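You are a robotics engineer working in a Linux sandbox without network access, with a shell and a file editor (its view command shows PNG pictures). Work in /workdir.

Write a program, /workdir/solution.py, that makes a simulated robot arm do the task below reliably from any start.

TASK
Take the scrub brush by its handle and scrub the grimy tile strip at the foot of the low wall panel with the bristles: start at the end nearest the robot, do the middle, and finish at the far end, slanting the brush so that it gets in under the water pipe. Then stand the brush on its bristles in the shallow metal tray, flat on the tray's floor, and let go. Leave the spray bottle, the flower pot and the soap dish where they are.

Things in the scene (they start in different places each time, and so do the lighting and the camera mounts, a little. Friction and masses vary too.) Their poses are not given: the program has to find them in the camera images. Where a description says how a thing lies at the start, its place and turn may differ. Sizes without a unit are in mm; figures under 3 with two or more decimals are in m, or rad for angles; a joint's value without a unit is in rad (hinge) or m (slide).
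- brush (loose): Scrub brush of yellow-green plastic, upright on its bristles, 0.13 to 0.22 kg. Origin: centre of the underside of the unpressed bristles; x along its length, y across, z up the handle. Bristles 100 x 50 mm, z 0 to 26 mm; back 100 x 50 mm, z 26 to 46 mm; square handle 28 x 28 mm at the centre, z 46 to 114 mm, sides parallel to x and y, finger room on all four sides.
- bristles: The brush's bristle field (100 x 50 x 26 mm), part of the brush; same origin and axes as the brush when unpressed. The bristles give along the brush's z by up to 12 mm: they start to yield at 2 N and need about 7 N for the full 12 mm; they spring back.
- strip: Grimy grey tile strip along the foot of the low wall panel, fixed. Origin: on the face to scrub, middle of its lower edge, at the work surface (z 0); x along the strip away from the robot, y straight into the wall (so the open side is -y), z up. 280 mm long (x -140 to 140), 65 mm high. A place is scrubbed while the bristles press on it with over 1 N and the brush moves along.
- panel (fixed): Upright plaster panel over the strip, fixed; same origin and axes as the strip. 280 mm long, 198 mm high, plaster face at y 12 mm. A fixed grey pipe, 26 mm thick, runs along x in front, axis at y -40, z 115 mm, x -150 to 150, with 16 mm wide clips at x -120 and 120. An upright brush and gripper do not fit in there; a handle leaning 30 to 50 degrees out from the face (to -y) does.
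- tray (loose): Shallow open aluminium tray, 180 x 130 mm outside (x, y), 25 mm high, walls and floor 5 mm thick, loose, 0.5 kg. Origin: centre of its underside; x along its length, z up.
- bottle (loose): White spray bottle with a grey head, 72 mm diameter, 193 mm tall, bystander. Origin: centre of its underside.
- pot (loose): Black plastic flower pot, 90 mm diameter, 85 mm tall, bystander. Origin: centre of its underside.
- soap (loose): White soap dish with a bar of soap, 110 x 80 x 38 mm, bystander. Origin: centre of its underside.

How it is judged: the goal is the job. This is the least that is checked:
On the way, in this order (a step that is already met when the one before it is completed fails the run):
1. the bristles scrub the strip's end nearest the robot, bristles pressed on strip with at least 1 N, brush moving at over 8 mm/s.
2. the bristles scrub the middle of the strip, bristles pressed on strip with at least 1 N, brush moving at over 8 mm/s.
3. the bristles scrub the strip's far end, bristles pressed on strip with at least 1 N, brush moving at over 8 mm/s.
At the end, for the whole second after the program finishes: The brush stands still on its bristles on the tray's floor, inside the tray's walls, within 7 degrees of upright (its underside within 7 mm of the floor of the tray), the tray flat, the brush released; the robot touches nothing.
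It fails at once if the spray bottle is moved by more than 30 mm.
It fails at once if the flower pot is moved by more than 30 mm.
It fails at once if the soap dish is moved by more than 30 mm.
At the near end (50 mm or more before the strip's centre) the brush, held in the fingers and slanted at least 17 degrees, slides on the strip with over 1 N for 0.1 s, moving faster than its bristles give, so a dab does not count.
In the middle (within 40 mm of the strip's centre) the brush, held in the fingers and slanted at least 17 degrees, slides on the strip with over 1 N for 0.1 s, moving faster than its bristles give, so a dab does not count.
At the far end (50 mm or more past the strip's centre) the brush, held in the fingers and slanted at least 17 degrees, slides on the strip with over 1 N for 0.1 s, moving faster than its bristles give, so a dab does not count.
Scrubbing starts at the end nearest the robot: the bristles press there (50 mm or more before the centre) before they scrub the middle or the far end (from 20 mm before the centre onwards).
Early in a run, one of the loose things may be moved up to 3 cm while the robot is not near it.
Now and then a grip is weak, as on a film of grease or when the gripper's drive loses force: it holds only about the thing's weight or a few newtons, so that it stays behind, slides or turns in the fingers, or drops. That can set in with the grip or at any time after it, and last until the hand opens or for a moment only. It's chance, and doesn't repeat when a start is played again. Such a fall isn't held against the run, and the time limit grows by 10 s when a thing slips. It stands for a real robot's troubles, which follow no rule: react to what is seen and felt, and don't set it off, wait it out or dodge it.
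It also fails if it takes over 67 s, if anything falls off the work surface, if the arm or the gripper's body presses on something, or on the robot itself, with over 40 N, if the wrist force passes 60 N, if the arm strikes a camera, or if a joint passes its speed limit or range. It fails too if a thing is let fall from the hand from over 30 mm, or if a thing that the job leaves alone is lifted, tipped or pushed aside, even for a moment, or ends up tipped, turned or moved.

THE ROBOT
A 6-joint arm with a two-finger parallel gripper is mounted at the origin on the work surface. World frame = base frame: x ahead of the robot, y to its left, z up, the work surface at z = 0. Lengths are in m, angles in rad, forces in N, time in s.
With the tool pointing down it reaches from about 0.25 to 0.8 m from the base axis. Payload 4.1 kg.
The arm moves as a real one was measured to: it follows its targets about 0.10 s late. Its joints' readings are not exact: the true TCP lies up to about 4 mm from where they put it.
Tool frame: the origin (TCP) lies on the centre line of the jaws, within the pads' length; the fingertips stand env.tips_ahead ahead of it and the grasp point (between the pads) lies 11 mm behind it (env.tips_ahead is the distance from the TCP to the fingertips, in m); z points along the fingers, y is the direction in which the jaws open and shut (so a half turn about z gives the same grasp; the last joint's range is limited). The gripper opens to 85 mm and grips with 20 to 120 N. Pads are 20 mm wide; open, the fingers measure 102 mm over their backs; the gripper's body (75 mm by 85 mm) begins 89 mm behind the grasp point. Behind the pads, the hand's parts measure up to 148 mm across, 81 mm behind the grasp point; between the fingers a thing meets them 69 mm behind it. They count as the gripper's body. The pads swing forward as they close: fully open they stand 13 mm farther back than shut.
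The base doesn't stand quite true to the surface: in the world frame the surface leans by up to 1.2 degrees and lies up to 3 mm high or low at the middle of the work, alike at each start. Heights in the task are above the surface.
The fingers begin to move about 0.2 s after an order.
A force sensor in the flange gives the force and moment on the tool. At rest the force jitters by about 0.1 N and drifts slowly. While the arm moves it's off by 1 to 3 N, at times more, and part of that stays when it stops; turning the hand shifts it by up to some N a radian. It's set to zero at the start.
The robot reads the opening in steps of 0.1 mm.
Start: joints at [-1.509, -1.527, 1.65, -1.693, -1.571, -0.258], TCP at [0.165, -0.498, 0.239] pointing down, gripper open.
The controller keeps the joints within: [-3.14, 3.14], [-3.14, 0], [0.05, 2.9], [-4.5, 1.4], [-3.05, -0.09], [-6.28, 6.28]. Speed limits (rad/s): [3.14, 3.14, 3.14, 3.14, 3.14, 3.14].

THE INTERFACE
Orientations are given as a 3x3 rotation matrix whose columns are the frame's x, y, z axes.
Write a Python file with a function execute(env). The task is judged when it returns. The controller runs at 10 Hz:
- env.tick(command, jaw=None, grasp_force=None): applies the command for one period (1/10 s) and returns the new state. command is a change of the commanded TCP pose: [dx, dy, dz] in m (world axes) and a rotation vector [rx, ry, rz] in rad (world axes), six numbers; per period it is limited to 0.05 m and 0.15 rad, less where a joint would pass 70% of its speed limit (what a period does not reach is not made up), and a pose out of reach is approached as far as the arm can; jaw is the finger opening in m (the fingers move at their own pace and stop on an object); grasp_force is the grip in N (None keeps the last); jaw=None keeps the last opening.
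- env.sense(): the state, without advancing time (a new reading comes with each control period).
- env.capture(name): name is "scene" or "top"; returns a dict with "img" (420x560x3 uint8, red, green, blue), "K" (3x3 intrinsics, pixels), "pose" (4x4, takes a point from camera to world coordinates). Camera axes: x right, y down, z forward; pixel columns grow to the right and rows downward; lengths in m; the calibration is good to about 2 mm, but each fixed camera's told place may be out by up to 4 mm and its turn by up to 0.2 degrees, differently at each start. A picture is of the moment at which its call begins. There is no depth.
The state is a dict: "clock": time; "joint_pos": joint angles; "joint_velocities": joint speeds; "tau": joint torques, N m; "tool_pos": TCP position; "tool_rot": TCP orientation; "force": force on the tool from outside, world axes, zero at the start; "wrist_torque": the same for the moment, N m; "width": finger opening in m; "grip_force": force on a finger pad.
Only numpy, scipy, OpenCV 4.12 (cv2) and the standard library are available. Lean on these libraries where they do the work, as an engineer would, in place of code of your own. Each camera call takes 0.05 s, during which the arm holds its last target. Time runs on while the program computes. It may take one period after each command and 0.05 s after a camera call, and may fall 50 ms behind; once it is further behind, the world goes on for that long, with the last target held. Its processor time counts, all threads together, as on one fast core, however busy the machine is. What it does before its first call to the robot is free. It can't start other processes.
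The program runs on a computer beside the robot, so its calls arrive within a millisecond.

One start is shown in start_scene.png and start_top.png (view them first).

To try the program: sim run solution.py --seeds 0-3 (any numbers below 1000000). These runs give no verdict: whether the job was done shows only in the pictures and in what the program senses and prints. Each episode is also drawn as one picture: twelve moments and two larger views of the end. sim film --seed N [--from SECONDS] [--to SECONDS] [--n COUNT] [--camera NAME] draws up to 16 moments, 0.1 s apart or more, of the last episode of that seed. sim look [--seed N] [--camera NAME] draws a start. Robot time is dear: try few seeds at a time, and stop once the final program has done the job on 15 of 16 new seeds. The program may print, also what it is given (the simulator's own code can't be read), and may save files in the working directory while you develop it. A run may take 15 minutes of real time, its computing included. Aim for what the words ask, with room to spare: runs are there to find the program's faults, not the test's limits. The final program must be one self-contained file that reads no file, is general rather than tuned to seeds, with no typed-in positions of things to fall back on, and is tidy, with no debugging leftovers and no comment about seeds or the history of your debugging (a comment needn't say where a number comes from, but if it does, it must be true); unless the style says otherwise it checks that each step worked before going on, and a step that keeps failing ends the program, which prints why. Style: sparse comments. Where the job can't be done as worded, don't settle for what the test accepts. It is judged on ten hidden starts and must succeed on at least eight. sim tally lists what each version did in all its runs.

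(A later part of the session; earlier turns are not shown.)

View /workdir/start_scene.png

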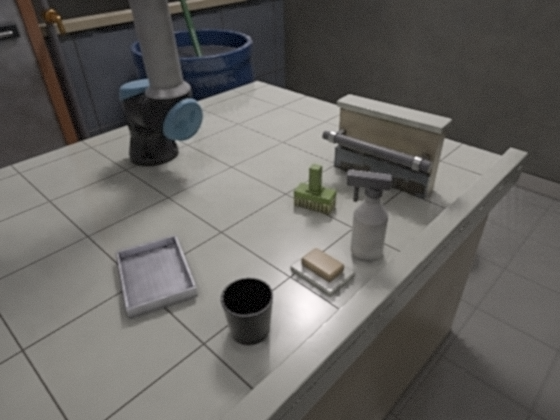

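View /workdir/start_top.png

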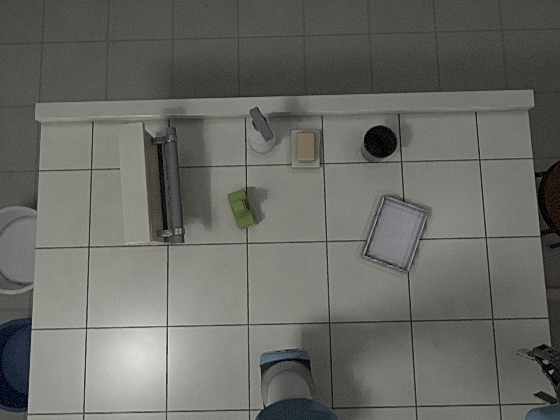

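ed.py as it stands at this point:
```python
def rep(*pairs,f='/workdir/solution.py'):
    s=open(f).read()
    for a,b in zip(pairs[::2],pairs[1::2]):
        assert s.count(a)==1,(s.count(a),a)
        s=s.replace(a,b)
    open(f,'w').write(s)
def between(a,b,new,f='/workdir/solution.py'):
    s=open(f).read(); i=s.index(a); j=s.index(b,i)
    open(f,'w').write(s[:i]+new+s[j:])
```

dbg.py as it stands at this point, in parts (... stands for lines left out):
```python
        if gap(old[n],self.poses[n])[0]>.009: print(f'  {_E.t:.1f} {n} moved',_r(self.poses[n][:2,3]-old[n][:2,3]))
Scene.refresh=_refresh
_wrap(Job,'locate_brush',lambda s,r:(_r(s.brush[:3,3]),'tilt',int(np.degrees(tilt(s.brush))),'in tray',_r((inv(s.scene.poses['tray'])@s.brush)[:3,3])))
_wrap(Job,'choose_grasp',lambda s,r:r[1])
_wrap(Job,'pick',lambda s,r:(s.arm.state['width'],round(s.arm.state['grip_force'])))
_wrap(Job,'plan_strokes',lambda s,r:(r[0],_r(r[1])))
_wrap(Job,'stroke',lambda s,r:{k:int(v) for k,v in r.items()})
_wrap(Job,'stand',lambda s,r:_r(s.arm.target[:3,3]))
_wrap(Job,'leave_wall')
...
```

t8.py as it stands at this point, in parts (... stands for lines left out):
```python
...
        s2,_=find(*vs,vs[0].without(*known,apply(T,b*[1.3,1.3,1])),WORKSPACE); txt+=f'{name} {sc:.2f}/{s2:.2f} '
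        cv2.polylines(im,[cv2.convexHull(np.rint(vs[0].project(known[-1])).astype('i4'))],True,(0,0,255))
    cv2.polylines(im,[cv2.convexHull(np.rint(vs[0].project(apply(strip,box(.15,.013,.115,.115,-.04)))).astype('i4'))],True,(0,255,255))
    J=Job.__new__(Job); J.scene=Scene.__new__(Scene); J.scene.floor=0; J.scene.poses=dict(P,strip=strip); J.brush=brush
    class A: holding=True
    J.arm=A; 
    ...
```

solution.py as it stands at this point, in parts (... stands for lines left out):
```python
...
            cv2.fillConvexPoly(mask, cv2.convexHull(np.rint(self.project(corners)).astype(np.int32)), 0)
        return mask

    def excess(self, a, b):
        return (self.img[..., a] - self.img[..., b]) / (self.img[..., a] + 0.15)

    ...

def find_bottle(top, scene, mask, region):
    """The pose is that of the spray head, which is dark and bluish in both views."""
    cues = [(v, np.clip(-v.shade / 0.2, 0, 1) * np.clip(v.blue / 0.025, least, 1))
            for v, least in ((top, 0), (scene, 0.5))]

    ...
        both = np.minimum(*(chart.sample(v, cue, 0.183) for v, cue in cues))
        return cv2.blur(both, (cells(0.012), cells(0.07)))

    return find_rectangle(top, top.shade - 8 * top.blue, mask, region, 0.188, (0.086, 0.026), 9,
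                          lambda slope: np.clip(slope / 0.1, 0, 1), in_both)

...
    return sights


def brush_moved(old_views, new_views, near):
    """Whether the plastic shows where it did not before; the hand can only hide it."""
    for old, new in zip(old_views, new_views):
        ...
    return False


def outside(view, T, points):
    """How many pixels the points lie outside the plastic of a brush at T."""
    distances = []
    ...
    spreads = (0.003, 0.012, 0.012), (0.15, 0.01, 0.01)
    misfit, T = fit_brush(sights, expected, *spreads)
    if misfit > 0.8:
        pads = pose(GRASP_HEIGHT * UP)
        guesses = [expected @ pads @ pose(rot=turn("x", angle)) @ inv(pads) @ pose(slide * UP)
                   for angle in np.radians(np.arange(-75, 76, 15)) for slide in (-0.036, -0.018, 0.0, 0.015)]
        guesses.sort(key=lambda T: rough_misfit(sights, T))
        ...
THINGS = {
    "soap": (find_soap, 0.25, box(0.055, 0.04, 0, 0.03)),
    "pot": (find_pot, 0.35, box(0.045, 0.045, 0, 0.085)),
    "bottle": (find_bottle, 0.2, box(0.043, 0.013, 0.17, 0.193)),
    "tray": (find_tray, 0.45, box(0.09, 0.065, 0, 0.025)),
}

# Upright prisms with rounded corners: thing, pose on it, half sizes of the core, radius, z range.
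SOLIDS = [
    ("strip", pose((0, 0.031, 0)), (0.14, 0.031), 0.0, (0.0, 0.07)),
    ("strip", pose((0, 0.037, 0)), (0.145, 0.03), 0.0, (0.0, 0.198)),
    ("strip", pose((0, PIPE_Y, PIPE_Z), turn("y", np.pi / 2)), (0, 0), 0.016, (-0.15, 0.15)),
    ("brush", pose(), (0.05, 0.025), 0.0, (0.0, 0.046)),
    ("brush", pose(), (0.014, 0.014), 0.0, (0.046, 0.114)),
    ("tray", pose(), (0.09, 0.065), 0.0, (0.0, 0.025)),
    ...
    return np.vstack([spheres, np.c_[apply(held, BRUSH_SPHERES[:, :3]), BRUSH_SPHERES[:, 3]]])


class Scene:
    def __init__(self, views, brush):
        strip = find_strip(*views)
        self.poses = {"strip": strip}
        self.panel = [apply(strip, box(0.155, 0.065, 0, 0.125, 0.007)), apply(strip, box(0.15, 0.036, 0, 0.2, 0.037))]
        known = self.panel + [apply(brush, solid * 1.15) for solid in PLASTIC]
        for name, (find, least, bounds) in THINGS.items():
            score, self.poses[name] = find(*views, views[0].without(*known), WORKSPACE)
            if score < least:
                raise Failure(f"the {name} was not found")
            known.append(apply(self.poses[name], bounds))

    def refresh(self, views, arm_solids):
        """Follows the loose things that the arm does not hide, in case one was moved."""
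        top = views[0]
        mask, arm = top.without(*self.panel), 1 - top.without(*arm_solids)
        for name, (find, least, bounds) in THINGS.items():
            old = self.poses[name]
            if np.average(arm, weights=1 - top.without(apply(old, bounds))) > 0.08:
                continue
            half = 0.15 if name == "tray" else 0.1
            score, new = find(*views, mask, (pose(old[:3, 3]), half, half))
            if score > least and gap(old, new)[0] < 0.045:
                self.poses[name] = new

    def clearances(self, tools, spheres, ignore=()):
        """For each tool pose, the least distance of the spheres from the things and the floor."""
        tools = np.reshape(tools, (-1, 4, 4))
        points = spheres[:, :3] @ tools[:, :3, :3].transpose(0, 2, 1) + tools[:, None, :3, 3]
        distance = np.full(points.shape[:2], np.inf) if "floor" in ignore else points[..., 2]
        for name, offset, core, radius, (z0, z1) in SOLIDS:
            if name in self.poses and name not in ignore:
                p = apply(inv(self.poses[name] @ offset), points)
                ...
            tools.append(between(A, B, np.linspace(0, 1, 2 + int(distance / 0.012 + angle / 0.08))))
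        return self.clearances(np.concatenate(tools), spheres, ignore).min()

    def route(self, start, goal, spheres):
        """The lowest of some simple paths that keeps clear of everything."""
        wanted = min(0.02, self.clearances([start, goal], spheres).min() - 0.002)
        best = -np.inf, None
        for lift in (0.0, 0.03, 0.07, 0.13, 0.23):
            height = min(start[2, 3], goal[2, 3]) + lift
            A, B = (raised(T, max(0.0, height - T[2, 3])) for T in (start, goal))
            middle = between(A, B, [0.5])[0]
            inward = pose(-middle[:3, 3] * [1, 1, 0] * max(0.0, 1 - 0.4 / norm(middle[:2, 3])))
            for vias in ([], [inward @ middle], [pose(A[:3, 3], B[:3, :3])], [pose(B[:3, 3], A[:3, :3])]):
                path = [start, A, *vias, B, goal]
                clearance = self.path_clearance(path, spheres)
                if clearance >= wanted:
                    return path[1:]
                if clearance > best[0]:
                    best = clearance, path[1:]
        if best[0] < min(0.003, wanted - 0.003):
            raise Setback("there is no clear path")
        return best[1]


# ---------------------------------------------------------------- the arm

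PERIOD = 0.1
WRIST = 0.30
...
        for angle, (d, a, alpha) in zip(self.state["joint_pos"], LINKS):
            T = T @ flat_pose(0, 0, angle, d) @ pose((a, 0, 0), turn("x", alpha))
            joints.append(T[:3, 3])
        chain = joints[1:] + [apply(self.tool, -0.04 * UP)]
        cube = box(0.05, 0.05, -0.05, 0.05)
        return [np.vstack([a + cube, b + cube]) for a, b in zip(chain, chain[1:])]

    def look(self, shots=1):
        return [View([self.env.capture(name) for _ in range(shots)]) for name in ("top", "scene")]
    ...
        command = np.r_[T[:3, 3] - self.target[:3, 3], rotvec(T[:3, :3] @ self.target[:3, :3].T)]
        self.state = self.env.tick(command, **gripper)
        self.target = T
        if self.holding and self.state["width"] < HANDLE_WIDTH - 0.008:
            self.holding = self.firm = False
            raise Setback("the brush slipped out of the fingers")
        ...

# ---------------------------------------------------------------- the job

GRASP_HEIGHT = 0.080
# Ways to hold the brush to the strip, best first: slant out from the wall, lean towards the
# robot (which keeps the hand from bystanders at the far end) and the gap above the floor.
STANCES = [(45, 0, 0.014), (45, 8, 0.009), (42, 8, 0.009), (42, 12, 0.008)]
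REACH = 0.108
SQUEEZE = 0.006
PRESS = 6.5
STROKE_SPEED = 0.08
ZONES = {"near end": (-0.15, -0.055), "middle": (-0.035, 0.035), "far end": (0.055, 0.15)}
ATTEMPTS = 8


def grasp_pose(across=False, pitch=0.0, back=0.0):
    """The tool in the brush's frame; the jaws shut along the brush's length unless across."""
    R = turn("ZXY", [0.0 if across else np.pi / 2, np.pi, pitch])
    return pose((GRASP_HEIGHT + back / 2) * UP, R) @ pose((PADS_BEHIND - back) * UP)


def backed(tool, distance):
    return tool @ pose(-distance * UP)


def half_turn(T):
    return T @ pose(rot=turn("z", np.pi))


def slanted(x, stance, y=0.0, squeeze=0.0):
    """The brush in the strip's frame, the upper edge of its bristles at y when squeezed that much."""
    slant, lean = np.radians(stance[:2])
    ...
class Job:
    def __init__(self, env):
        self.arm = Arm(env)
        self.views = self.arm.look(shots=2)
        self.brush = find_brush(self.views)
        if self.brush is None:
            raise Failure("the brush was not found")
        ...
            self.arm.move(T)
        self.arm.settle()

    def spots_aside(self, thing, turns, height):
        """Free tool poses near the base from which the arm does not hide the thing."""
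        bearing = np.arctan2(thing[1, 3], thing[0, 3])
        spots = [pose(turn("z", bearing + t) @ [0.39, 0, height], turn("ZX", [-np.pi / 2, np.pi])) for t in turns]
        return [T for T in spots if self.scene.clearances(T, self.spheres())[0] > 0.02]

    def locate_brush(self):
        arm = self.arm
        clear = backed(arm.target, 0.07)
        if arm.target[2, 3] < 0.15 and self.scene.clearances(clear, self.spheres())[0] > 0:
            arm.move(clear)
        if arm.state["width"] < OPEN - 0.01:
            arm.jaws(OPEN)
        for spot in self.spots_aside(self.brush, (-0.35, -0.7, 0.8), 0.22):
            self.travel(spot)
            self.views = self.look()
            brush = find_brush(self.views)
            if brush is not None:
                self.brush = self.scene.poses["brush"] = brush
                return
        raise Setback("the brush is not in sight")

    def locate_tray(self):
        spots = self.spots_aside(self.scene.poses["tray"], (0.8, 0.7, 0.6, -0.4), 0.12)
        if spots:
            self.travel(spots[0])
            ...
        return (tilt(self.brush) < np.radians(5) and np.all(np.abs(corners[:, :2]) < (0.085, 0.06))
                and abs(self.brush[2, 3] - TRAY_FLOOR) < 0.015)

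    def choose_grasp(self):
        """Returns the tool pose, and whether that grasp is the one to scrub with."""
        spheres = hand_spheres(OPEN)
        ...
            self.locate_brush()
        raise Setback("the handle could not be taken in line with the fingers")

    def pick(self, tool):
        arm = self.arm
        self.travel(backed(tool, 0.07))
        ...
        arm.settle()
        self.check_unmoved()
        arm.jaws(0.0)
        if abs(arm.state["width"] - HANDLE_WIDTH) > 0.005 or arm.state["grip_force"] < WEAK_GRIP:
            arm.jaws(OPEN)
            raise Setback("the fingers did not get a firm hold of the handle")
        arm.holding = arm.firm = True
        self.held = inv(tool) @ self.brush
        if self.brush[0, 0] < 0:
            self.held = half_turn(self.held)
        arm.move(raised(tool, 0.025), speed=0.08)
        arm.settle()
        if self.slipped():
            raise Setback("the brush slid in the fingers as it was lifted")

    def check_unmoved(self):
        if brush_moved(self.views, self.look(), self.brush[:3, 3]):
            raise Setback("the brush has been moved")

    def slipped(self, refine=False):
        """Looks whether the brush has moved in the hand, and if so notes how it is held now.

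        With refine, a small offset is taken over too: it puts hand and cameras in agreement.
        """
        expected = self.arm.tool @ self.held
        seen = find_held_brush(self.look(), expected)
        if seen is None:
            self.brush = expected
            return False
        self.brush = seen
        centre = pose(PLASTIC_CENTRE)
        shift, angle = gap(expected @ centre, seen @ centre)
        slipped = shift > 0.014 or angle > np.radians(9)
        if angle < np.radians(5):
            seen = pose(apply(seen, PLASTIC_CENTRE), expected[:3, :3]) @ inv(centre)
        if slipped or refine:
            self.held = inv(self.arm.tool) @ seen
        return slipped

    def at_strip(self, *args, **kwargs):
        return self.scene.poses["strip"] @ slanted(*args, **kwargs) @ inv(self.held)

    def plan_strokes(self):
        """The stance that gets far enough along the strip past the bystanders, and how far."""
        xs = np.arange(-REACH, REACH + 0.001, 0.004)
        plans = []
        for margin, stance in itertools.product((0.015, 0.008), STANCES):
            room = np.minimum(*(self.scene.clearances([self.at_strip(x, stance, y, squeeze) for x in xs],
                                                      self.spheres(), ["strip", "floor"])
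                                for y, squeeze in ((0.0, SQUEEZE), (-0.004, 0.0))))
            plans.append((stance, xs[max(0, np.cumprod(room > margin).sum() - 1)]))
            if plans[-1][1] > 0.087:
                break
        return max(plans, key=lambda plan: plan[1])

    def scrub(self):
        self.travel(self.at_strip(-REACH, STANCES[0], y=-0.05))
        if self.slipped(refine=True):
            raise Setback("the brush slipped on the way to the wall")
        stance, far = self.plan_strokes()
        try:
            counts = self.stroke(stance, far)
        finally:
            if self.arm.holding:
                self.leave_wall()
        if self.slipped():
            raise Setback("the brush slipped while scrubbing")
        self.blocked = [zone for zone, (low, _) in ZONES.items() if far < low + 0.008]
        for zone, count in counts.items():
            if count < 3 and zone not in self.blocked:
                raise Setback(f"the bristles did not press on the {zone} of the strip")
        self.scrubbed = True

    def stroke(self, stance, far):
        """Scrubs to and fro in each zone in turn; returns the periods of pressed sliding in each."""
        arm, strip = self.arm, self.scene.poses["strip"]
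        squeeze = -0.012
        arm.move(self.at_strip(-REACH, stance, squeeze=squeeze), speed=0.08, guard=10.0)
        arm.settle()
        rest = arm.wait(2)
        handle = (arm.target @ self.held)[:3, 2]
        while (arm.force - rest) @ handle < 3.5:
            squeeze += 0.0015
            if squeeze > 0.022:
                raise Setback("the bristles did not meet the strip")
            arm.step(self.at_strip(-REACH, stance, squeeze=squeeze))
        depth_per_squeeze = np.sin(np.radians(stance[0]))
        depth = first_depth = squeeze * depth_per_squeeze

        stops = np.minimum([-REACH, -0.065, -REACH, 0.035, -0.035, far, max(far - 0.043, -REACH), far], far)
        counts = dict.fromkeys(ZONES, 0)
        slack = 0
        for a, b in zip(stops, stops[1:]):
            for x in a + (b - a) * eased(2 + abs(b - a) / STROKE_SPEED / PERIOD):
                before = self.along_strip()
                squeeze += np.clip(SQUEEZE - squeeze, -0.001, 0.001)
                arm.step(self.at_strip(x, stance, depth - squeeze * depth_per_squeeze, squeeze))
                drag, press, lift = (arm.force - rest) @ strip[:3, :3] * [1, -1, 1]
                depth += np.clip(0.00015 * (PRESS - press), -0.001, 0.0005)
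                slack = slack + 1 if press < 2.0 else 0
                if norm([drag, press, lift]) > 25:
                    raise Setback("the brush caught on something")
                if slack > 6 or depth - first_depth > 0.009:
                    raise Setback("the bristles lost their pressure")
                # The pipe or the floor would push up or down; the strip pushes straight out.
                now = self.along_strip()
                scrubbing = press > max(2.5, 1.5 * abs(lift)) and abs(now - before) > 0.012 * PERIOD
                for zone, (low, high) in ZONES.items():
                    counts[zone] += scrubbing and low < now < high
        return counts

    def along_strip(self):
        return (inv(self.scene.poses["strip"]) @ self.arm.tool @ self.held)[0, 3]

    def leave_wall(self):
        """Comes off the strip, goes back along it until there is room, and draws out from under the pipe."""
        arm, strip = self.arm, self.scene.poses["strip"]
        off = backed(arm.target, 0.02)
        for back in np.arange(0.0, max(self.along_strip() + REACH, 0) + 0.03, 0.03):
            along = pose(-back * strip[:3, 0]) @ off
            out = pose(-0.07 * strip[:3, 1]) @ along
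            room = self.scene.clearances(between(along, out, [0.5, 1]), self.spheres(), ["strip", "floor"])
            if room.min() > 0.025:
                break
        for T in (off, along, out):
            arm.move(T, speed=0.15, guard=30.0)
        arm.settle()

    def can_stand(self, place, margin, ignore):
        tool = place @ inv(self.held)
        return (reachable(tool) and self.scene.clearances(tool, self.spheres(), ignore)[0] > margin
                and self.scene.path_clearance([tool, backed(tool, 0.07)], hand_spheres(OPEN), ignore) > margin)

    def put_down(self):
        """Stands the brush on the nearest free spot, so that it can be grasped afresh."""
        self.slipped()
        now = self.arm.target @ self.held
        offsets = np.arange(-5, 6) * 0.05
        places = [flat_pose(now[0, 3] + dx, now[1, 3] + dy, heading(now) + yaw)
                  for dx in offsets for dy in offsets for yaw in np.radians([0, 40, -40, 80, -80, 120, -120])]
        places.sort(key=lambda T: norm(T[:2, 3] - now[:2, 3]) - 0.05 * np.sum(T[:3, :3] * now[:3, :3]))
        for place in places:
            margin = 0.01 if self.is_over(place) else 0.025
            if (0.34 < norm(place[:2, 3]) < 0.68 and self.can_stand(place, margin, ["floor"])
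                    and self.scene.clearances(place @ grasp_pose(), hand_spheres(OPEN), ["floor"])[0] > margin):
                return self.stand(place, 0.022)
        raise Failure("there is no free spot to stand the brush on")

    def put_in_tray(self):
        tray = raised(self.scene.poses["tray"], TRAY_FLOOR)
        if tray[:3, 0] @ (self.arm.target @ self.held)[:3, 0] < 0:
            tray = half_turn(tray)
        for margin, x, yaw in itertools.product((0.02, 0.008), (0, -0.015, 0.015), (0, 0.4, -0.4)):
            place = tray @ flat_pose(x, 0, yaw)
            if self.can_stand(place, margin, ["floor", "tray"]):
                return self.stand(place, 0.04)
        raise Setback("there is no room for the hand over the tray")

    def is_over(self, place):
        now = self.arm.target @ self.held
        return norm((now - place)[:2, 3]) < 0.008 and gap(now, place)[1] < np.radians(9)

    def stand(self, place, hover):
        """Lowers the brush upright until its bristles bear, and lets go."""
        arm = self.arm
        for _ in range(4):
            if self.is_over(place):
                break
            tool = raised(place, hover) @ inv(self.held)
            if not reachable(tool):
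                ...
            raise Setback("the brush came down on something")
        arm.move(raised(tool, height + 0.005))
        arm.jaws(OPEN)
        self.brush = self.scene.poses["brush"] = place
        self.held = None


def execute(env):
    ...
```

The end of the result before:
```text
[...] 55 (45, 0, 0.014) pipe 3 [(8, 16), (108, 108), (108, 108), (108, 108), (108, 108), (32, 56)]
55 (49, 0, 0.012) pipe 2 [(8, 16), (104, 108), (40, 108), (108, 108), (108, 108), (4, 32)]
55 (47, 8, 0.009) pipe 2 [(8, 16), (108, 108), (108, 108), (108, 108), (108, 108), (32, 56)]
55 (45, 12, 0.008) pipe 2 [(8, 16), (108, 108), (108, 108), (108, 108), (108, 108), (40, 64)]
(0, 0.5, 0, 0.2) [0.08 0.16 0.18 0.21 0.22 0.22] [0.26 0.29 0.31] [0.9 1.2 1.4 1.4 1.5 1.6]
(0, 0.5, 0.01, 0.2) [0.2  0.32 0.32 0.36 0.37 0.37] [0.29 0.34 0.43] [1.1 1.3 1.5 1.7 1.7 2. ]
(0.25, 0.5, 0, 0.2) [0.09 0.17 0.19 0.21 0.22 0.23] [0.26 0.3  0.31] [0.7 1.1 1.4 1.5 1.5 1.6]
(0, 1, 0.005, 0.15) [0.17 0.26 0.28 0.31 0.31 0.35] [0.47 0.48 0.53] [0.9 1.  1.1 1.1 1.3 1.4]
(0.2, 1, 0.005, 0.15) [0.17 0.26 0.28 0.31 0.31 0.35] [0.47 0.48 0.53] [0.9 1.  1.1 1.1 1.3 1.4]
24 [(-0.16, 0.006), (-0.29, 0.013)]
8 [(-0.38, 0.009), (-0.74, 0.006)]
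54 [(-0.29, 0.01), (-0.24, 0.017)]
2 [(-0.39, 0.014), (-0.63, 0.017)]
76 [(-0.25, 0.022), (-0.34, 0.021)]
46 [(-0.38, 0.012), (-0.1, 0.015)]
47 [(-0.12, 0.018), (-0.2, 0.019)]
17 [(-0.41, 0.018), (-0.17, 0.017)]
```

```bash
cd /workdir; python3 - <<'E'
from ed import *
# vision
rep('np.clip(v.blue / 0.025, least, 1))','np.clip((v.blue + 0.01) / 0.025, least, 1))','0.188, (0.086, 0.026), 9','0.188, (0.082, 0.025), 9',
'''    "bottle": (find_bottle, 0.2, box(0.043, 0.013, 0.17, 0.193)),
    "tray": (find_tray, 0.45, box(0.09, 0.065, 0, 0.025)),
''','''    "tray": (find_tray, 0.45, box(0.095, 0.07, 0, 0.025)),
    "bottle": (find_bottle, 0.12, box(0.043, 0.013, 0.17, 0.193)),
''',
'''    def excess(self''','''    def share_hidden(self, solid, others):
        return np.average(1 - self.without(*others), weights=1 - self.without(solid))

    def excess(self''')
between('def brush_moved','def outside','''def brush_moved(old_views, old_arm, new_views, near):
    """Whether the plastic shows in a place where there was plainly none before."""
    for old, new in zip(old_views, new_views):
        empty = (greenness(old, near) < 0.7) & (old.without(*old_arm) > 0)
        now = greenness(new, near) > 1.5
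        if np.sum(now & empty) > 10 + 0.02 * now.sum():
            return True
    return False


''')
between('class Scene:','    def clearances','''class Scene:
    def __init__(self, views, brush):
        strip = find_strip(*views)
        self.poses, self.scores = {"strip": strip}, {}
        self.floor = 0.0
        self.panel = [apply(strip, box(0.155, 0.065, 0, 0.125, 0.007)), apply(strip, box(0.15, 0.036, 0, 0.2, 0.037))]
        known = self.panel + [apply(brush, solid * 1.15) for solid in PLASTIC]
        for name, (find, least, bounds) in THINGS.items():
            self.scores[name], self.poses[name] = find(*views, views[0].without(*known), WORKSPACE)
            if self.scores[name] < least:
                raise Failure(f"the {name} was not found")
            known.append(apply(self.poses[name], bounds))

    def refresh(self, views, arm_solids):
        """Follows the loose things that the arm does not hide, in case one was moved."""
        mask = views[0].without(*self.panel)
        for name, (find, _, bounds) in THINGS.items():
            old = self.poses[name]
            if views[0].share_hidden(apply(old, bounds), arm_solids) < 0.08:
                half = 0.15 if name == "tray" else 0.1
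                score, new = find(*views, mask, (pose(old[:3, 3]), half, half))
                if score > 0.6 * self.scores[name] and gap(old, new)[0] < 0.045:
                    self.poses[name] = new

    def set_brush(self, T):
        """Notes the brush as lying free; its lowest corner gives the height of the floor there."""
        self.poses["brush"] = T
        self.floor = np.clip(apply(T, np.vstack([BRUSH_HEAD, PLASTIC[1]]))[:, 2].min(), -0.007, 0.007)

''')
rep('else points[..., 2]\n','else points[..., 2] - self.floor\n',
'''    ("strip", pose((0, 0.031, 0)), (0.14, 0.031), 0.0, (0.0, 0.07)),
    ("strip", pose((0, 0.037, 0)), (0.145, 0.03), 0.0, (0.0, 0.198)),
    ("strip", pose((0, PIPE_Y, PIPE_Z), turn("y", np.pi / 2)), (0, 0), 0.016, (-0.15, 0.15)),
''','''    ("strip", pose((0, 0.031, 0)), (0.14, 0.031), 0.0, (0.0, 0.07)),
    ("panel", pose((0, 0.037, 0)), (0.145, 0.03), 0.0, (0.07, 0.198)),
    ("panel", pose((0, PIPE_Y, PIPE_Z), turn("y", np.pi / 2)), (0, 0), 0.016, (-0.15, 0.15)),
''','{"strip": strip}, {}','{"strip": strip, "panel": strip}, {}')
between('    def route(self','# ---------------------------------------------------------------- the arm','''    def route(self, start, goal, spheres):
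        """The lowest of some simple paths that keeps clear of everything."""
        wanted = min(0.02, self.clearances([start, goal], spheres).min() - 0.002)
        best = -np.inf, None
        for lift, off_wall in itertools.product((0.0, 0.03, 0.07, 0.13, 0.23), (0.0, 0.09)):
            free = pose(-off_wall * self.poses["strip"][:3, 1]) @ start
            height = min(start[2, 3], goal[2, 3]) + lift
            A, B = (raised(T, max(0.0, height - T[2, 3])) for T in (free, goal))
            middle = between(A, B, [0.5])[0]
            inward = pose(-middle[:3, 3] * [1, 1, 0] * max(0.0, 1 - 0.4 / norm(middle[:2, 3])))
            for vias in ([], [inward @ middle], [pose(A[:3, 3], B[:3, :3])], [pose(B[:3, 3], A[:3, :3])]):
                path = [start, free, A, *vias, B, goal]
                clearance = self.path_clearance(path, spheres)
                if clearance >= wanted:
                    return path[1:]
                if clearance > best[0]:
                    best = clearance, path[1:]
        if best[0] < min(0.003, wanted - 0.003):
            raise Setback("there is no clear path")
        return best[1]


''')
rep('''        chain = joints[1:] + [apply(self.tool, -0.04 * UP)]
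        cube = box(0.05, 0.05, -0.05, 0.05)
        return [np.vstack([a + cube, b + cube]) for a, b in zip(chain, chain[1:])]
''','''        chain = joints[1:] + [apply(self.tool, -0.14 * UP)]
        cube = box(0.05, 0.05, -0.05, 0.05)
        fingers = apply(self.tool, box(0.02, 0.07, -0.1, 0.005))
        return [np.vstack([a + cube, b + cube]) for a, b in zip(chain, chain[1:])] + [fingers]
''','HANDLE_WIDTH - 0.008','HANDLE_WIDTH - 0.012','HANDLE_WIDTH) > 0.005','HANDLE_WIDTH) > 0.007')
between('GRASP_HEIGHT = 0.080','def backed','''GRASP_HEIGHT = 0.080
# Angles between fingers and handle, best first. An angled grip keeps the hand upright at the wall.
PITCHES = np.radians([0, 25, -25, 45, -45, 55, -55, 35, -35, 65, -65])
# Ways to hold the brush to the strip, best first: slant out from the wall, lean towards the
# robot (which keeps the hand from bystanders at the far end) and the gap above the floor.
STANCES = [(45, 0, 0.014), (45, 8, 0.009), (43, 12, 0.008)]
REACH, GOOD_REACH, LEAST_REACH = 0.108, 0.087, 0.063
SQUEEZE = 0.006
PRESS = 6.5
STROKE_SPEED = 0.08
ZONES = {"near end": (-0.15, -0.055), "middle": (-0.035, 0.035), "far end": (0.055, 0.15)}
ATTEMPTS = 8


def grasp_pose(pitch=0.0, across=False, back=0.0):
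    """The tool in the brush's frame; the jaws shut along the brush's length unless across."""
    R = turn("ZXY", [0.0 if across else -np.pi / 2, np.pi, pitch])
    return pose((GRASP_HEIGHT + 0.012 * abs(np.sin(pitch))) * UP, R) @ pose((PADS_BEHIND - back) * UP)


''')
between('    def spots_aside','    def locate_brush','''    def spots_aside(self, thing, turns, height):
        """Free tool poses near the base, turned aside from where the top camera's sight passes the wrist."""
        eye = self.views[0].eye
        sight = thing[:3, 3] + (eye - thing[:3, 3]) * (height + WRIST) / eye[2]
        down = nearest_of_pair(pose(rot=turn("ZX", [np.pi / 2, np.pi])), self.arm.target)
        spots = [pose(turn("z", np.arctan2(sight[1], sight[0]) + t) @ [0.39, 0, height]) @ down for t in turns]
        return [T for T in spots if self.scene.clearances(T, self.spheres())[0] > 0.02]

''')
rep('''def slanted(x''','''def nearest_of_pair(T, other):
    return min(T, half_turn(T), key=lambda option: gap(option, other)[1])


def slanted(x''',
'(-0.35, -0.7, 0.8)','(-0.4, -0.75, 0.7)','(0.8, 0.7, 0.6, -0.4)','(0.65, 0.55, 0.45, -0.45)',
'''            self.views = self.look()
''','''            self.views, self.seen_arm = self.look(), arm.solids()
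''','''                self.brush = self.scene.poses["brush"] = brush
''','''                self.brush = brush if brush[0, 0] > 0 else half_turn(brush)
                self.scene.set_brush(brush)
''','brush_moved(self.views, self.look()','brush_moved(self.views, self.seen_arm, self.look()',
'''        self.views = self.arm.look(shots=2)
''','''        self.views, self.seen_arm = self.arm.look(shots=2), self.arm.solids()
''','''        self.brush = self.scene.poses["brush"] = place
        self.held = None
''','''        self.brush, self.held = place, None
        self.scene.set_brush(place)
''','''        if self.brush[0, 0] < 0:
            self.held = half_turn(self.held)
''','')
between('    def choose_grasp','    def pick(self','''    def grasps(self):
        """The tool poses from which the handle can be taken where it is, best first."""
        spheres = hand_spheres(OPEN)
        for across, back, pitch in itertools.product((False, True), (0, 0.007, 0.013), PITCHES):
            tool = self.brush @ grasp_pose(pitch, across, back)
            if (reachable(tool) and -tool[2, 2] > np.cos(np.radians(58))
                    and self.scene.path_clearance([backed(tool, 0.07), tool], spheres, ["brush", "floor"]) > 0.007
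                    and self.scene.clearances(tool, spheres, ["brush"])[0] > 0.002):
                yield nearest_of_pair(tool, self.arm.target)

    def choose_grasp(self):
        """Returns the tool pose, and whether the job can go on with that grasp."""
        options = []
        for tool in self.grasps():
            if self.scrubbed:
                return tool, self.tray_place(inv(tool) @ self.brush, tool) is not None
            options.append((tool, self.plan_strokes(inv(tool) @ self.brush, tool)[0]))
            if options[-1][1] > GOOD_REACH:
                break
        if not options:
            raise Setback("there is no room to grasp the handle")
        tool, far = max(options, key=lambda option: option[1])
        return tool, self.far_enough(far)

    def far_enough(self, far):
        """Whether strokes up to far take in the far end, or no other grasp would."""
        if far > LEAST_REACH:
            return True
        best = max(self.plan_strokes(inv(grasp_pose(pitch)), self.arm.target)[0] for pitch in PITCHES[:7:2])
        return best < LEAST_REACH and far > best - 0.02

    def take_brush(self):
        """Ends with a grasp fit for the next step, moving the brush to a better place first if need be."""
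        for _ in range(3):
            tool, fit = self.choose_grasp()
            self.pick(tool)
            if fit:
                return
            self.put_down()
            self.locate_brush()
        raise Setback("the handle could not be taken in a useful way")

''')
between('    def slipped','        try:\n            counts','''    def slipped(self, refine=False):
        """Looks whether the brush has moved in the hand, and if so notes how it is held now.

        With refine, a small offset is taken over too: it puts hand and cameras in agreement.
        """
        expected = self.arm.tool @ self.held
        views = self.look()
        seen = find_held_brush(views, expected)
        if seen is None:
            return False
        shift = apply(seen, PLASTIC_CENTRE) - apply(expected, PLASTIC_CENTRE)
        angle = gap(expected, seen)[1]
        slipped = norm(shift) > 0.015 or angle > np.radians(10)
        if not slipped and views[0].share_hidden(apply(expected, PLASTIC[0]), self.arm.solids()) > 0.6:
            shift /= 2  # One view alone is unsure of the depth.
        if slipped or refine:
            self.held = inv(self.arm.tool) @ (seen if angle > np.radians(7) else pose(shift) @ expected)
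        return slipped

    def at_strip(self, x, stance, y=0.0, squeeze=0.0):
        return self.scene.poses["strip"] @ slanted(x, stance, y, squeeze) @ inv(self.held)

    def plan_strokes(self, held, tool):
        """Returns how far along the strip a brush held so gets, the stance, and which way round it is held."""
        scene, strip = self.scene, self.scene.poses["strip"]
        xs = np.arange(-REACH, REACH + 0.001, 0.004)
        slides = np.array([strip @ pose((x, 0, 0)) for x in xs])
        ways = sorted([held, half_turn(held)], key=lambda H: gap(strip @ slanted(0, STANCES[0]) @ inv(H), tool)[1])
        spheres = hand_spheres(HANDLE_WIDTH, held)
        plans = [(-np.inf, STANCES[0], held)]
        for stance, way in itertools.product(STANCES, ways):
            tools = slides @ slanted(0, stance, 0.0, SQUEEZE) @ inv(way)
            if not (reachable(tools[0]) and reachable(tools[-1])):
                continue
            if scene.clearances(tools[::9], spheres, ["strip", "floor", "brush", *THINGS]).min() < 0.004:
                continue
            room = scene.clearances(tools, spheres, ["strip", "panel", "floor", "brush"])
            for margin in (0.018, 0.012):
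                far = xs[max(0, np.cumprod(room > margin).sum() - 1)]
                if far > LEAST_REACH:
                    break
            plans.append((far, stance, way))
            if far > GOOD_REACH:
                break
        return max(plans, key=lambda plan: plan[0])

    def scrub(self):
        self.held = self.plan_strokes(self.held, self.arm.target)[2]
        self.travel(self.at_strip(-REACH, STANCES[0], y=-0.05))
        if self.slipped(refine=True):
            raise Setback("the brush slipped on the way to the wall")
        far, stance, way = self.plan_strokes(self.held, self.arm.target)
        if way is not self.held or not self.far_enough(far):
            raise Setback("the strip cannot be scrubbed with this grasp")
''')
rep('if far < low + 0.008]','if far < low + LEAST_REACH - ZONES["far end"][0]]')
rep('''        self.blocked = [zone for zone, (low, _) in ZONES.items() if far < low + LEAST_REACH - ZONES["far end"][0]]
''','''        self.blocked = [zone for zone, (low, _) in ZONES.items() if far < low + 0.008]
''')
between('    def stroke(self','    def along_strip','''    def stroke(self, stance, far):
        """Scrubs to and fro in each zone in turn; returns the periods of pressed sliding in each."""
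        arm, strip = self.arm, self.scene.poses["strip"]
        squeeze, rise = -0.012, 0.0
        arm.move(self.at_strip(-REACH, stance, squeeze=squeeze), speed=0.08, guard=10.0)
        arm.settle()
        rest = arm.wait(2)

        def step(x, y):
            """Returns the push of the strip, and whether the floor or the pipe seems to touch too."""
            nonlocal rise
            arm.step(raised(self.at_strip(x, stance, y, squeeze), rise))
            force = (arm.force - rest) @ strip[:3, :3]
            if norm(force) > 25:
                raise Setback("the brush caught on something")
            fouled = abs(force[2]) > max(2.5, -0.65 * force[1])
            if fouled:
                rise = np.clip(rise + 0.001 * np.sign(force[2]), -0.007, 0.007)
            return -force[1], fouled

        while step(-REACH, 0.0)[0] < 3.7:
            squeeze += 0.0015
            if squeeze > 0.026:
                raise Setback("the bristles did not meet the strip")

        depth_per_squeeze = np.sin(np.radians(stance[0]))
        depth = first_depth = squeeze * depth_per_squeeze
        stops = np.minimum([-REACH, -0.065, -REACH, 0.035, -0.035, far, max(far - 0.043, -REACH), far], far)
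        counts = dict.fromkeys(ZONES, 0)
        slack = 0
        for a, b in zip(stops, stops[1:]):
            for x in a + (b - a) * eased(2 + abs(b - a) / STROKE_SPEED / PERIOD):
                before = self.along_strip()
                squeeze += np.clip(SQUEEZE - squeeze, -0.001, 0.001)
                press, fouled = step(x, depth - squeeze * depth_per_squeeze)
                depth += np.clip(0.00015 * (PRESS - press), -0.001, 0.0005)
                slack = slack + 1 if press < 2.0 else 0
                if slack > 6 or depth - first_depth > 0.009:
                    raise Setback("the bristles lost their pressure")
                now = self.along_strip()
                scrubbing = press > 2.5 and not fouled and abs(now - before) > 0.012 * PERIOD
                for zone, (low, high) in ZONES.items():
                    counts[zone] += scrubbing and low < now < high
        return counts

''')
between('    def leave_wall','    def is_over','''    def leave_wall(self):
        """Comes off the strip, goes back along it until there is room, and draws out from under the pipe."""
        arm, strip = self.arm, self.scene.poses["strip"]
        off = pose(0.013 * (arm.target @ self.held)[:3, 2]) @ arm.target
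        for back in np.arange(0.0, max(self.along_strip() + REACH, 0) + 0.03, 0.03):
            along = pose(-back * strip[:3, 0]) @ off
            out = pose(-0.075 * strip[:3, 1]) @ along
            room = self.scene.clearances(between(along, out, [0.5, 1]), self.spheres(), ["strip", "panel", "floor"])
            if room.min() > 0.025:
                break
        for T in (off, along, out):
            arm.move(T, speed=0.15, guard=30.0)
        arm.settle()

    def can_stand(self, place, held, margin, ignore):
        tool = place @ inv(held)
        ignore = ["floor", "brush", *ignore]
        return (reachable(tool)
                and self.scene.clearances(tool, hand_spheres(HANDLE_WIDTH, held), ignore)[0] > margin
                and self.scene.path_clearance([tool, backed(tool, 0.07)], hand_spheres(OPEN), ignore) > margin)

    def put_down(self):
        """Stands the brush on the nearest free spot, so that it can be grasped afresh."""
        self.slipped()
        now = self.arm.target @ self.held
        offsets = np.arange(-5, 6) * 0.05
        yaws = heading(now) + np.radians([0, 40, -40, 80, -80, 120, -120])
        places = [flat_pose(now[0, 3] + dx, now[1, 3] + dy, yaw) for dx in offsets for dy in offsets for yaw in yaws]
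        places.sort(key=lambda T: norm(T[:2, 3] - now[:2, 3]) - 0.05 * np.sum(T[:3, :3] * now[:3, :3]))
        for place in places:
            margin = 0.01 if self.is_over(place) else 0.025
            if (0.34 < norm(place[:2, 3]) < 0.68 and self.can_stand(place, self.held, margin, [])
                    and self.can_stand(place, inv(grasp_pose()), margin, [])):
                return self.stand(place, 0.022)
        raise Failure("there is no free spot to stand the brush on")

    def tray_place(self, held, tool):
        """Where in the tray a brush held so can be stood, or None."""
        nearest = nearest_of_pair(raised(self.scene.poses["tray"], TRAY_FLOOR), tool @ held)
        for margin, tray, x, yaw in itertools.product((0.02, 0.008), (nearest, half_turn(nearest)),
                                                      (0, -0.012, 0.012), (0, 0.35, -0.35)):
            place = tray @ flat_pose(x, 0, yaw)
            if self.can_stand(place, held, margin, ["tray"]):
                return place
        return None

    def put_in_tray(self):
        place = self.tray_place(self.held, self.arm.target)
        if place is None:
            self.put_down()
            raise Setback("there was no room for the hand over the tray")
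        self.stand(place, 0.042)

''')
rep('''        pads = pose(GRASP_HEIGHT * UP)
''','''        pads = pose(0.085 * UP)
''')
rep("_wrap(Job,'plan_strokes',lambda s,r:(r[0],_r(r[1])))\n","_sk=Job.stroke\ndef _stroke(self,st,far):\n    print('  stance',st,_r(far),'tool tilt',round(180-np.degrees(tilt(self.at_strip(0,st)))))\n    return _sk(self,st,far)\nJob.stroke=_stroke\n",
"_wrap(Job,'choose_grasp',lambda s,r:r[1])","_wrap(Job,'choose_grasp',lambda s,r:(r[1],round(np.degrees(tilt(inv(r[0])@s.brush@pose(rot=turn('x',np.pi)))))))",f='dbg.py')
between("    J=Job.__new__","r=Pool",'''    J=Job.__new__(Job); J.scene=Scene.__new__(Scene); J.scene.poses=dict(P,strip=strip,panel=strip); J.brush=brush if brush[0,0]>0 else half_turn(brush); J.scene.set_brush(brush); J.scrubbed=False
    class A: target=pose((.39,-.1,.22),turn("ZX", [-np.pi / 2, np.pi]))
    J.arm=A; import time; t=time.process_time()
    tool,ok=J.choose_grasp(); t=time.process_time()-t; held=inv(tool)@J.brush; far,st,way=J.plan_strokes(held,tool); J.held=way
    goal=J.at_strip(-REACH,STANCES[0],-.05); del J.scene.poses['brush']; sp=hand_spheres(.028,way)
    path=J.scene.route(raised(tool,.025),goal,sp); cl=J.scene.path_clearance([raised(tool,.025)]+path,sp)
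    return txt+f'{ok} p{180-np.degrees(tilt(held)):.0f} rot{np.degrees(gap(tool,goal)[1]):.0f} {st[:2]} {far*1000:.0f} cl{cl*1000:.0f} tray {J.tray_place(way,goal) is not None} t{t:.2f}',cv2.resize(im[90:330,100:470],None,fx=.6,fy=.6,interpolation=cv2.INTER_AREA)
''',f='t8.py')
E
OMP_NUM_THREADS=1 python3 t8.py | sed 's/soap [^ ]* pot [^ ]* //'
```

```text
0 tilt0 tray 0.66/0.30 bottle 0.94/0.09 True p0 rot49 (45, 0) 108 cl19 tray True t0.01
1 tilt0 tray 0.86/0.22 bottle 0.96/0.08 True p0 rot49 (45, 0) 108 cl18 tray True t0.00
2 tilt0 tray 0.78/0.23 bottle 0.74/0.09 True p0 rot46 (45, 0) 108 cl16 tray True t0.00
3 tilt0 tray 0.87/0.29 bottle 0.88/0.12 True p0 rot55 (45, 0) 108 cl16 tray True t0.00
4 tilt0 tray 0.84/0.38 bottle 0.69/0.08 True p0 rot57 (45, 0) 108 cl17 tray True t0.00
5 tilt0 tray 0.82/0.27 bottle 0.89/0.12 True p0 rot46 (45, 0) 100 cl16 tray True t0.00
6 tilt0 tray 0.74/0.22 bottle 0.95/0.32 True p0 rot45 (45, 0) 108 cl18 tray True t0.00
7 tilt0 tray 0.80/0.27 bottle 0.73/0.08 True p0 rot53 (45, 0) 108 cl16 tray True t0.01
8 tilt0 tray 0.87/0.28 bottle 0.45/0.12 True p25 rot53 (45, 0) 108 cl17 tray True t0.02
9 tilt0 tray 0.85/0.24 bottle 0.76/0.15 True p0 rot59 (45, 0) 108 cl14 tray True t0.00
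10 tilt0 tray 0.73/0.28 bottle 0.43/0.06 True p0 rot45 (45, 0) 108 cl17 tray True t0.00
11 tilt0 tray 0.71/0.26 bottle 0.97/0.10 True p25 rot45 (45, 0) 92 cl17 tray True t0.01
12 tilt0 tray 0.73/0.33 bottle 0.93/0.11 True p0 rot49 (45, 0) 108 cl18 tray True t0.00
13 tilt0 tray 0.79/0.29 bottle 0.87/0.08 True p0 rot56 (45, 0) 108 cl19 tray True t0.00
14 tilt0 tray 0.83/0.24 bottle 0.50/0.16 True p0 rot45 (45, 0) 108 cl17 tray True t0.00
15 tilt0 tray 0.82/0.32 bottle 0.62/0.11 True p0 rot46 (45, 0) 108 cl17 tray True t0.00
16 tilt0 tray 0.86/0.22 bottle 0.77/0.08 True p0 rot49 (45, 0) 108 cl18 tray True t0.00
17 tilt0 tray 0.72/0.36 bottle 0.42/0.07 True p0 rot52 (45, 0) 108 cl18 tray True t0.00
18 tilt0 tray 0.74/0.29 bottle 0.68/0.21 True p0 rot45 (45, 0) 108 cl18 tray True t0.00
19 tilt0 tray 0.73/0.22 bottle 0.80/0.05 True p0 rot47 (45, 0) 108 cl13 tray True t0.00
20 tilt0 tray 0.78/0.27 bottle 0.77/0.12 True p0 rot60 (45, 0) 108 cl16 tray True t0.00
21 tilt0 tray 0.74/0.29 bottle 0.56/0.06 True p0 rot46 (45, 0) 20 cl15 tray True t0.17
22 tilt0 tray 0.87/0.33 bottle 0.70/0.09 True p0 rot54 (45, 0) 108 cl14 tray True t0.00
23 tilt0 tray 0.66/0.34 bottle 0.90/0.08 True p0 rot62 (45, 0) 108 cl16 tray True t0.00
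24 tilt0 tray 0.84/0.30 bottle 0.35/0.08 True p0 rot49 (45, 0) 108 cl17 tray True t0.00
25 tilt0 tray 0.83/0.25 bottle 0.75/0.18 True p0 rot59 (43, 12) 92 cl16 tray True t0.01
26 tilt0 tray 0.75/0.26 bottle 0.71/0.11 True p0 rot51 (45, 0) 108 cl18 tray True t0.00
27 tilt0 tray 0.83/0.32 bottle 0.66/0.19 True p0 rot45 (45, 0) 108 cl15 tray True t0.00
28 tilt0 tray 0.73/0.24 bottle 0.65/0.25 True p0 rot55 (45, 0) 108 cl17 tray True t0.00
29 tilt0 tray 0.78/0.31 bottle 0.64/0.16 True p0 rot45 (45, 0) 108 cl15 tray True t0.00
30 tilt0 tray 0.73/0.26 bottle 0.81/0.09 True p0 rot55 (45, 0) 108 cl17 tray True t0.01
31 tilt0 tray 0.86/0.28 bottle 0.76/0.12 True p0 rot45 (45, 0) 108 cl15 tray True t0.00
32 tilt0 tray 0.84/0.27 bottle 0.72/0.11 True p25 rot175 (43, 12) 88 cl14 tray True t0.01
33 tilt0 tray 0.79/0.29 bottle 0.81/0.09 True p0 rot45 (45, 0) 92 cl20 tray True t0.00
34 tilt0 tray 0.76/0.28 bottle 0.72/0.08 True p0 rot45 (45, 0) 108 cl17 tray True t0.00
35 tilt0 tray 0.84/0.25 bottle 0.67/0.11 True p0 rot59 (45, 0) 108 cl17 tray True t0.00
36 tilt0 tray 0.81/0.27 bottle 0.90/0.08 True p0 rot53 (45, 0) 108 cl12 tray True t0.00
37 tilt0 tray 0.76/0.25 bottle 0.78/0.21 True p0 rot45 (45, 0) 108 cl17 tray True t0.00
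38 tilt0 tray 0.81/0.26 bottle 0.52/0.17 True p45 rot48 (45, 0) 108 cl16 tray True t0.11
39 tilt0 tray 0.83/0.25 bottle 0.86/0.12 True p25 rot45 (45, 8) 92 cl15 tray True t0.01
40 tilt0 tray 0.78/0.29 bottle 0.63/0.12 True p0 rot45 (45, 0) 108 cl14 tray True t0.00
41 tilt0 tray 0.84/0.38 bottle 0.76/0.15 True p25 rot55 (45, 0) 108 cl9 tray True t0.00
42 tilt0 tray 0.67/0.45 bottle 0.82/0.16 True p0 rot47 (45, 0) 108 cl17 tray True t0.00
43 tilt0 tray 0.71/0.26 bottle 0.66/0.07 True p0 rot47 (45, 0) 108 cl16 tray True t0.00
44 tilt1 tray 0.83/0.28 bottle 0.74/0.20 True p0 rot46 (45, 0) 108 cl16 tray True t0.01
45 tilt0 tray 0.74/0.23 bottle 0.50/0.26 True p0 rot54 (45, 0) 108 cl16 tray True t0.00
46 tilt0 tray 0.72/0.24 bottle 0.41/0.07 True p0 rot45 (45, 0) 108 cl19 tray True t0.01
47 tilt0 tray 0.85/0.33 bottle 0.39/0.19 True p0 rot45 (45, 0) 108 cl17 tray True t0.00
48 tilt0 tray 0.79/0.32 bottle 0.84/0.05 True p0 rot53 (45, 0) 108 cl19 tray True t0.00
49 tilt0 tray 0.77/0.23 bottle 0.83/0.16 True p0 rot51 (45, 0) 108 cl16 tray True t0.00
50 tilt0 tray 0.78/0.24 bottle 0.72/0.07 True p0 rot48 (45, 0) 108 cl14 tray True t0.00
51 tilt0 tray 0.71/0.30 bottle 0.64/0.13 True p0 rot57 (45, 0) 108 cl14 tray True t0.00
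52 tilt0 tray 0.79/0.26 bottle 0.73/0.12 True p25 rot53 (45, 8) 92 cl18 tray True t0.01
53 tilt0 tray 0.89/0.33 bottle 0.65/0.12 True p0 rot47 (45, 0) 108 cl13 tray True t0.00
54 tilt0 tray 0.82/0.27 bottle 0.58/0.08 True p0 rot47 (45, 0) 108 cl16 tray True t0.00
55 tilt0 tray 0.77/0.22 bottle 0.79/0.15 True p0 rot57 (45, 0) 108 cl17 tray True t0.00
56 tilt0 tray 0.90/0.26 bottle 0.81/0.09 True p0 rot50 (45, 0) 108 cl15 tray True t0.00
57 tilt0 tray 0.78/0.22 bottle 0.55/0.15 True p25 rot54 (45, 0) 108 cl12 tray True t0.01
58 tilt0 tray 0.75/0.28 bottle 0.84/0.15 True p0 rot45 (45, 0) 108 cl17 tray True t0.00
59 tilt0 tray 0.84/0.21 bottle 0.78/0.13 True p0 rot52 (45, 0) 108 cl15 tray True t0.00
60 tilt0 tray 0.86/0.24 bottle 0.72/0.10 True p0 rot45 (45, 0) 108 cl13 tray True t0.00
61 tilt0 tray 0.79/0.27 bottle 0.90/0.13 True p0 rot46 (45, 0) 108 cl18 tray True t0.00
62 tilt0 tray 0.87/0.26 bottle 0.92/0.11 True p0 rot52 (45, 0) 108 cl14 tray True t0.00
63 tilt0 tray 0.81/0.24 bottle 0.85/0.09 True p0 rot48 (45, 0) 108 cl17 tray True t0.00
64 tilt0 tray 0.81/0.23 bottle 0.93/0.08 True p0 rot49 (45, 0) 108 cl17 tray True t0.00
65 tilt0 tray 0.82/0.21 bottle 0.84/0.19 True p0 rot45 (45, 0) 108 cl15 tray True t0.00
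66 tilt0 tray 0.77/0.29 bottle 0.70/0.09 True p0 rot47 (45, 0) 108 cl18 tray True t0.00
67 tilt0 tray 0.75/0.36 bottle 0.41/0.17 True p25 rot45 (45, 0) 108 cl19 tray True t0.01
68 tilt0 tray 0.81/0.23 bottle 0.78/0.09 True p0 rot54 (45, 0) 108 cl17 tray True t0.00
69 tilt0 tray 0.85/0.29 bottle 0.63/0.09 True p0 rot46 (45, 0) 108 cl14 tray True t0.00
70 tilt0 tray 0.66/0.33 bottle 0.83/0.14 True p0 rot45 (45, 0) 108 cl16 tray True t0.00
71 tilt0 tray 0.73/0.33 bottle 0.98/0.07 True p0 rot46 (45, 0) 108 cl19 tray True t0.01
72 tilt0 tray 0.80/0.21 bottle 0.79/0.08 True p0 rot47 (45, 0) 108 cl17 tray True t0.00
73 tilt0 tray 0.81/0.24 bottle 0.68/0.08 True p0 rot47 (45, 0) 108 cl17 tray True t0.00
74 tilt0 tray 0.86/0.24 bottle 0.96/0.08 True p0 rot51 (45, 0) 108 cl18 tray True t0.00
75 tilt0 tray 0.71/0.24 bottle 0.82/0.11 True p0 rot48 (45, 0) 108 cl18 tray True t0.00
76 tilt0 tray 0.82/0.31 bottle 0.33/0.09 True p25 rot48 (45, 0) 108 cl17 tray True t0.01
77 tilt0 tray 0.86/0.23 bottle 0.92/0.12 True p0 rot46 (45, 0) 108 cl19 tray True t0.00
78 tilt0 tray 0.83/0.21 bottle 0.81/0.17 True p45 rot57 (45, 8) 80 cl11 tray True t0.22
79 tilt0 tray 0.85/0.36 bottle 0.84/0.12 True p0 rot51 (45, 0) 108 cl17 tray True t0.00
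80 tilt0 tray 0.64/0.27 bottle 0.79/0.08 True p0 rot47 (45, 0) 108 cl18 tray True t0.00
```

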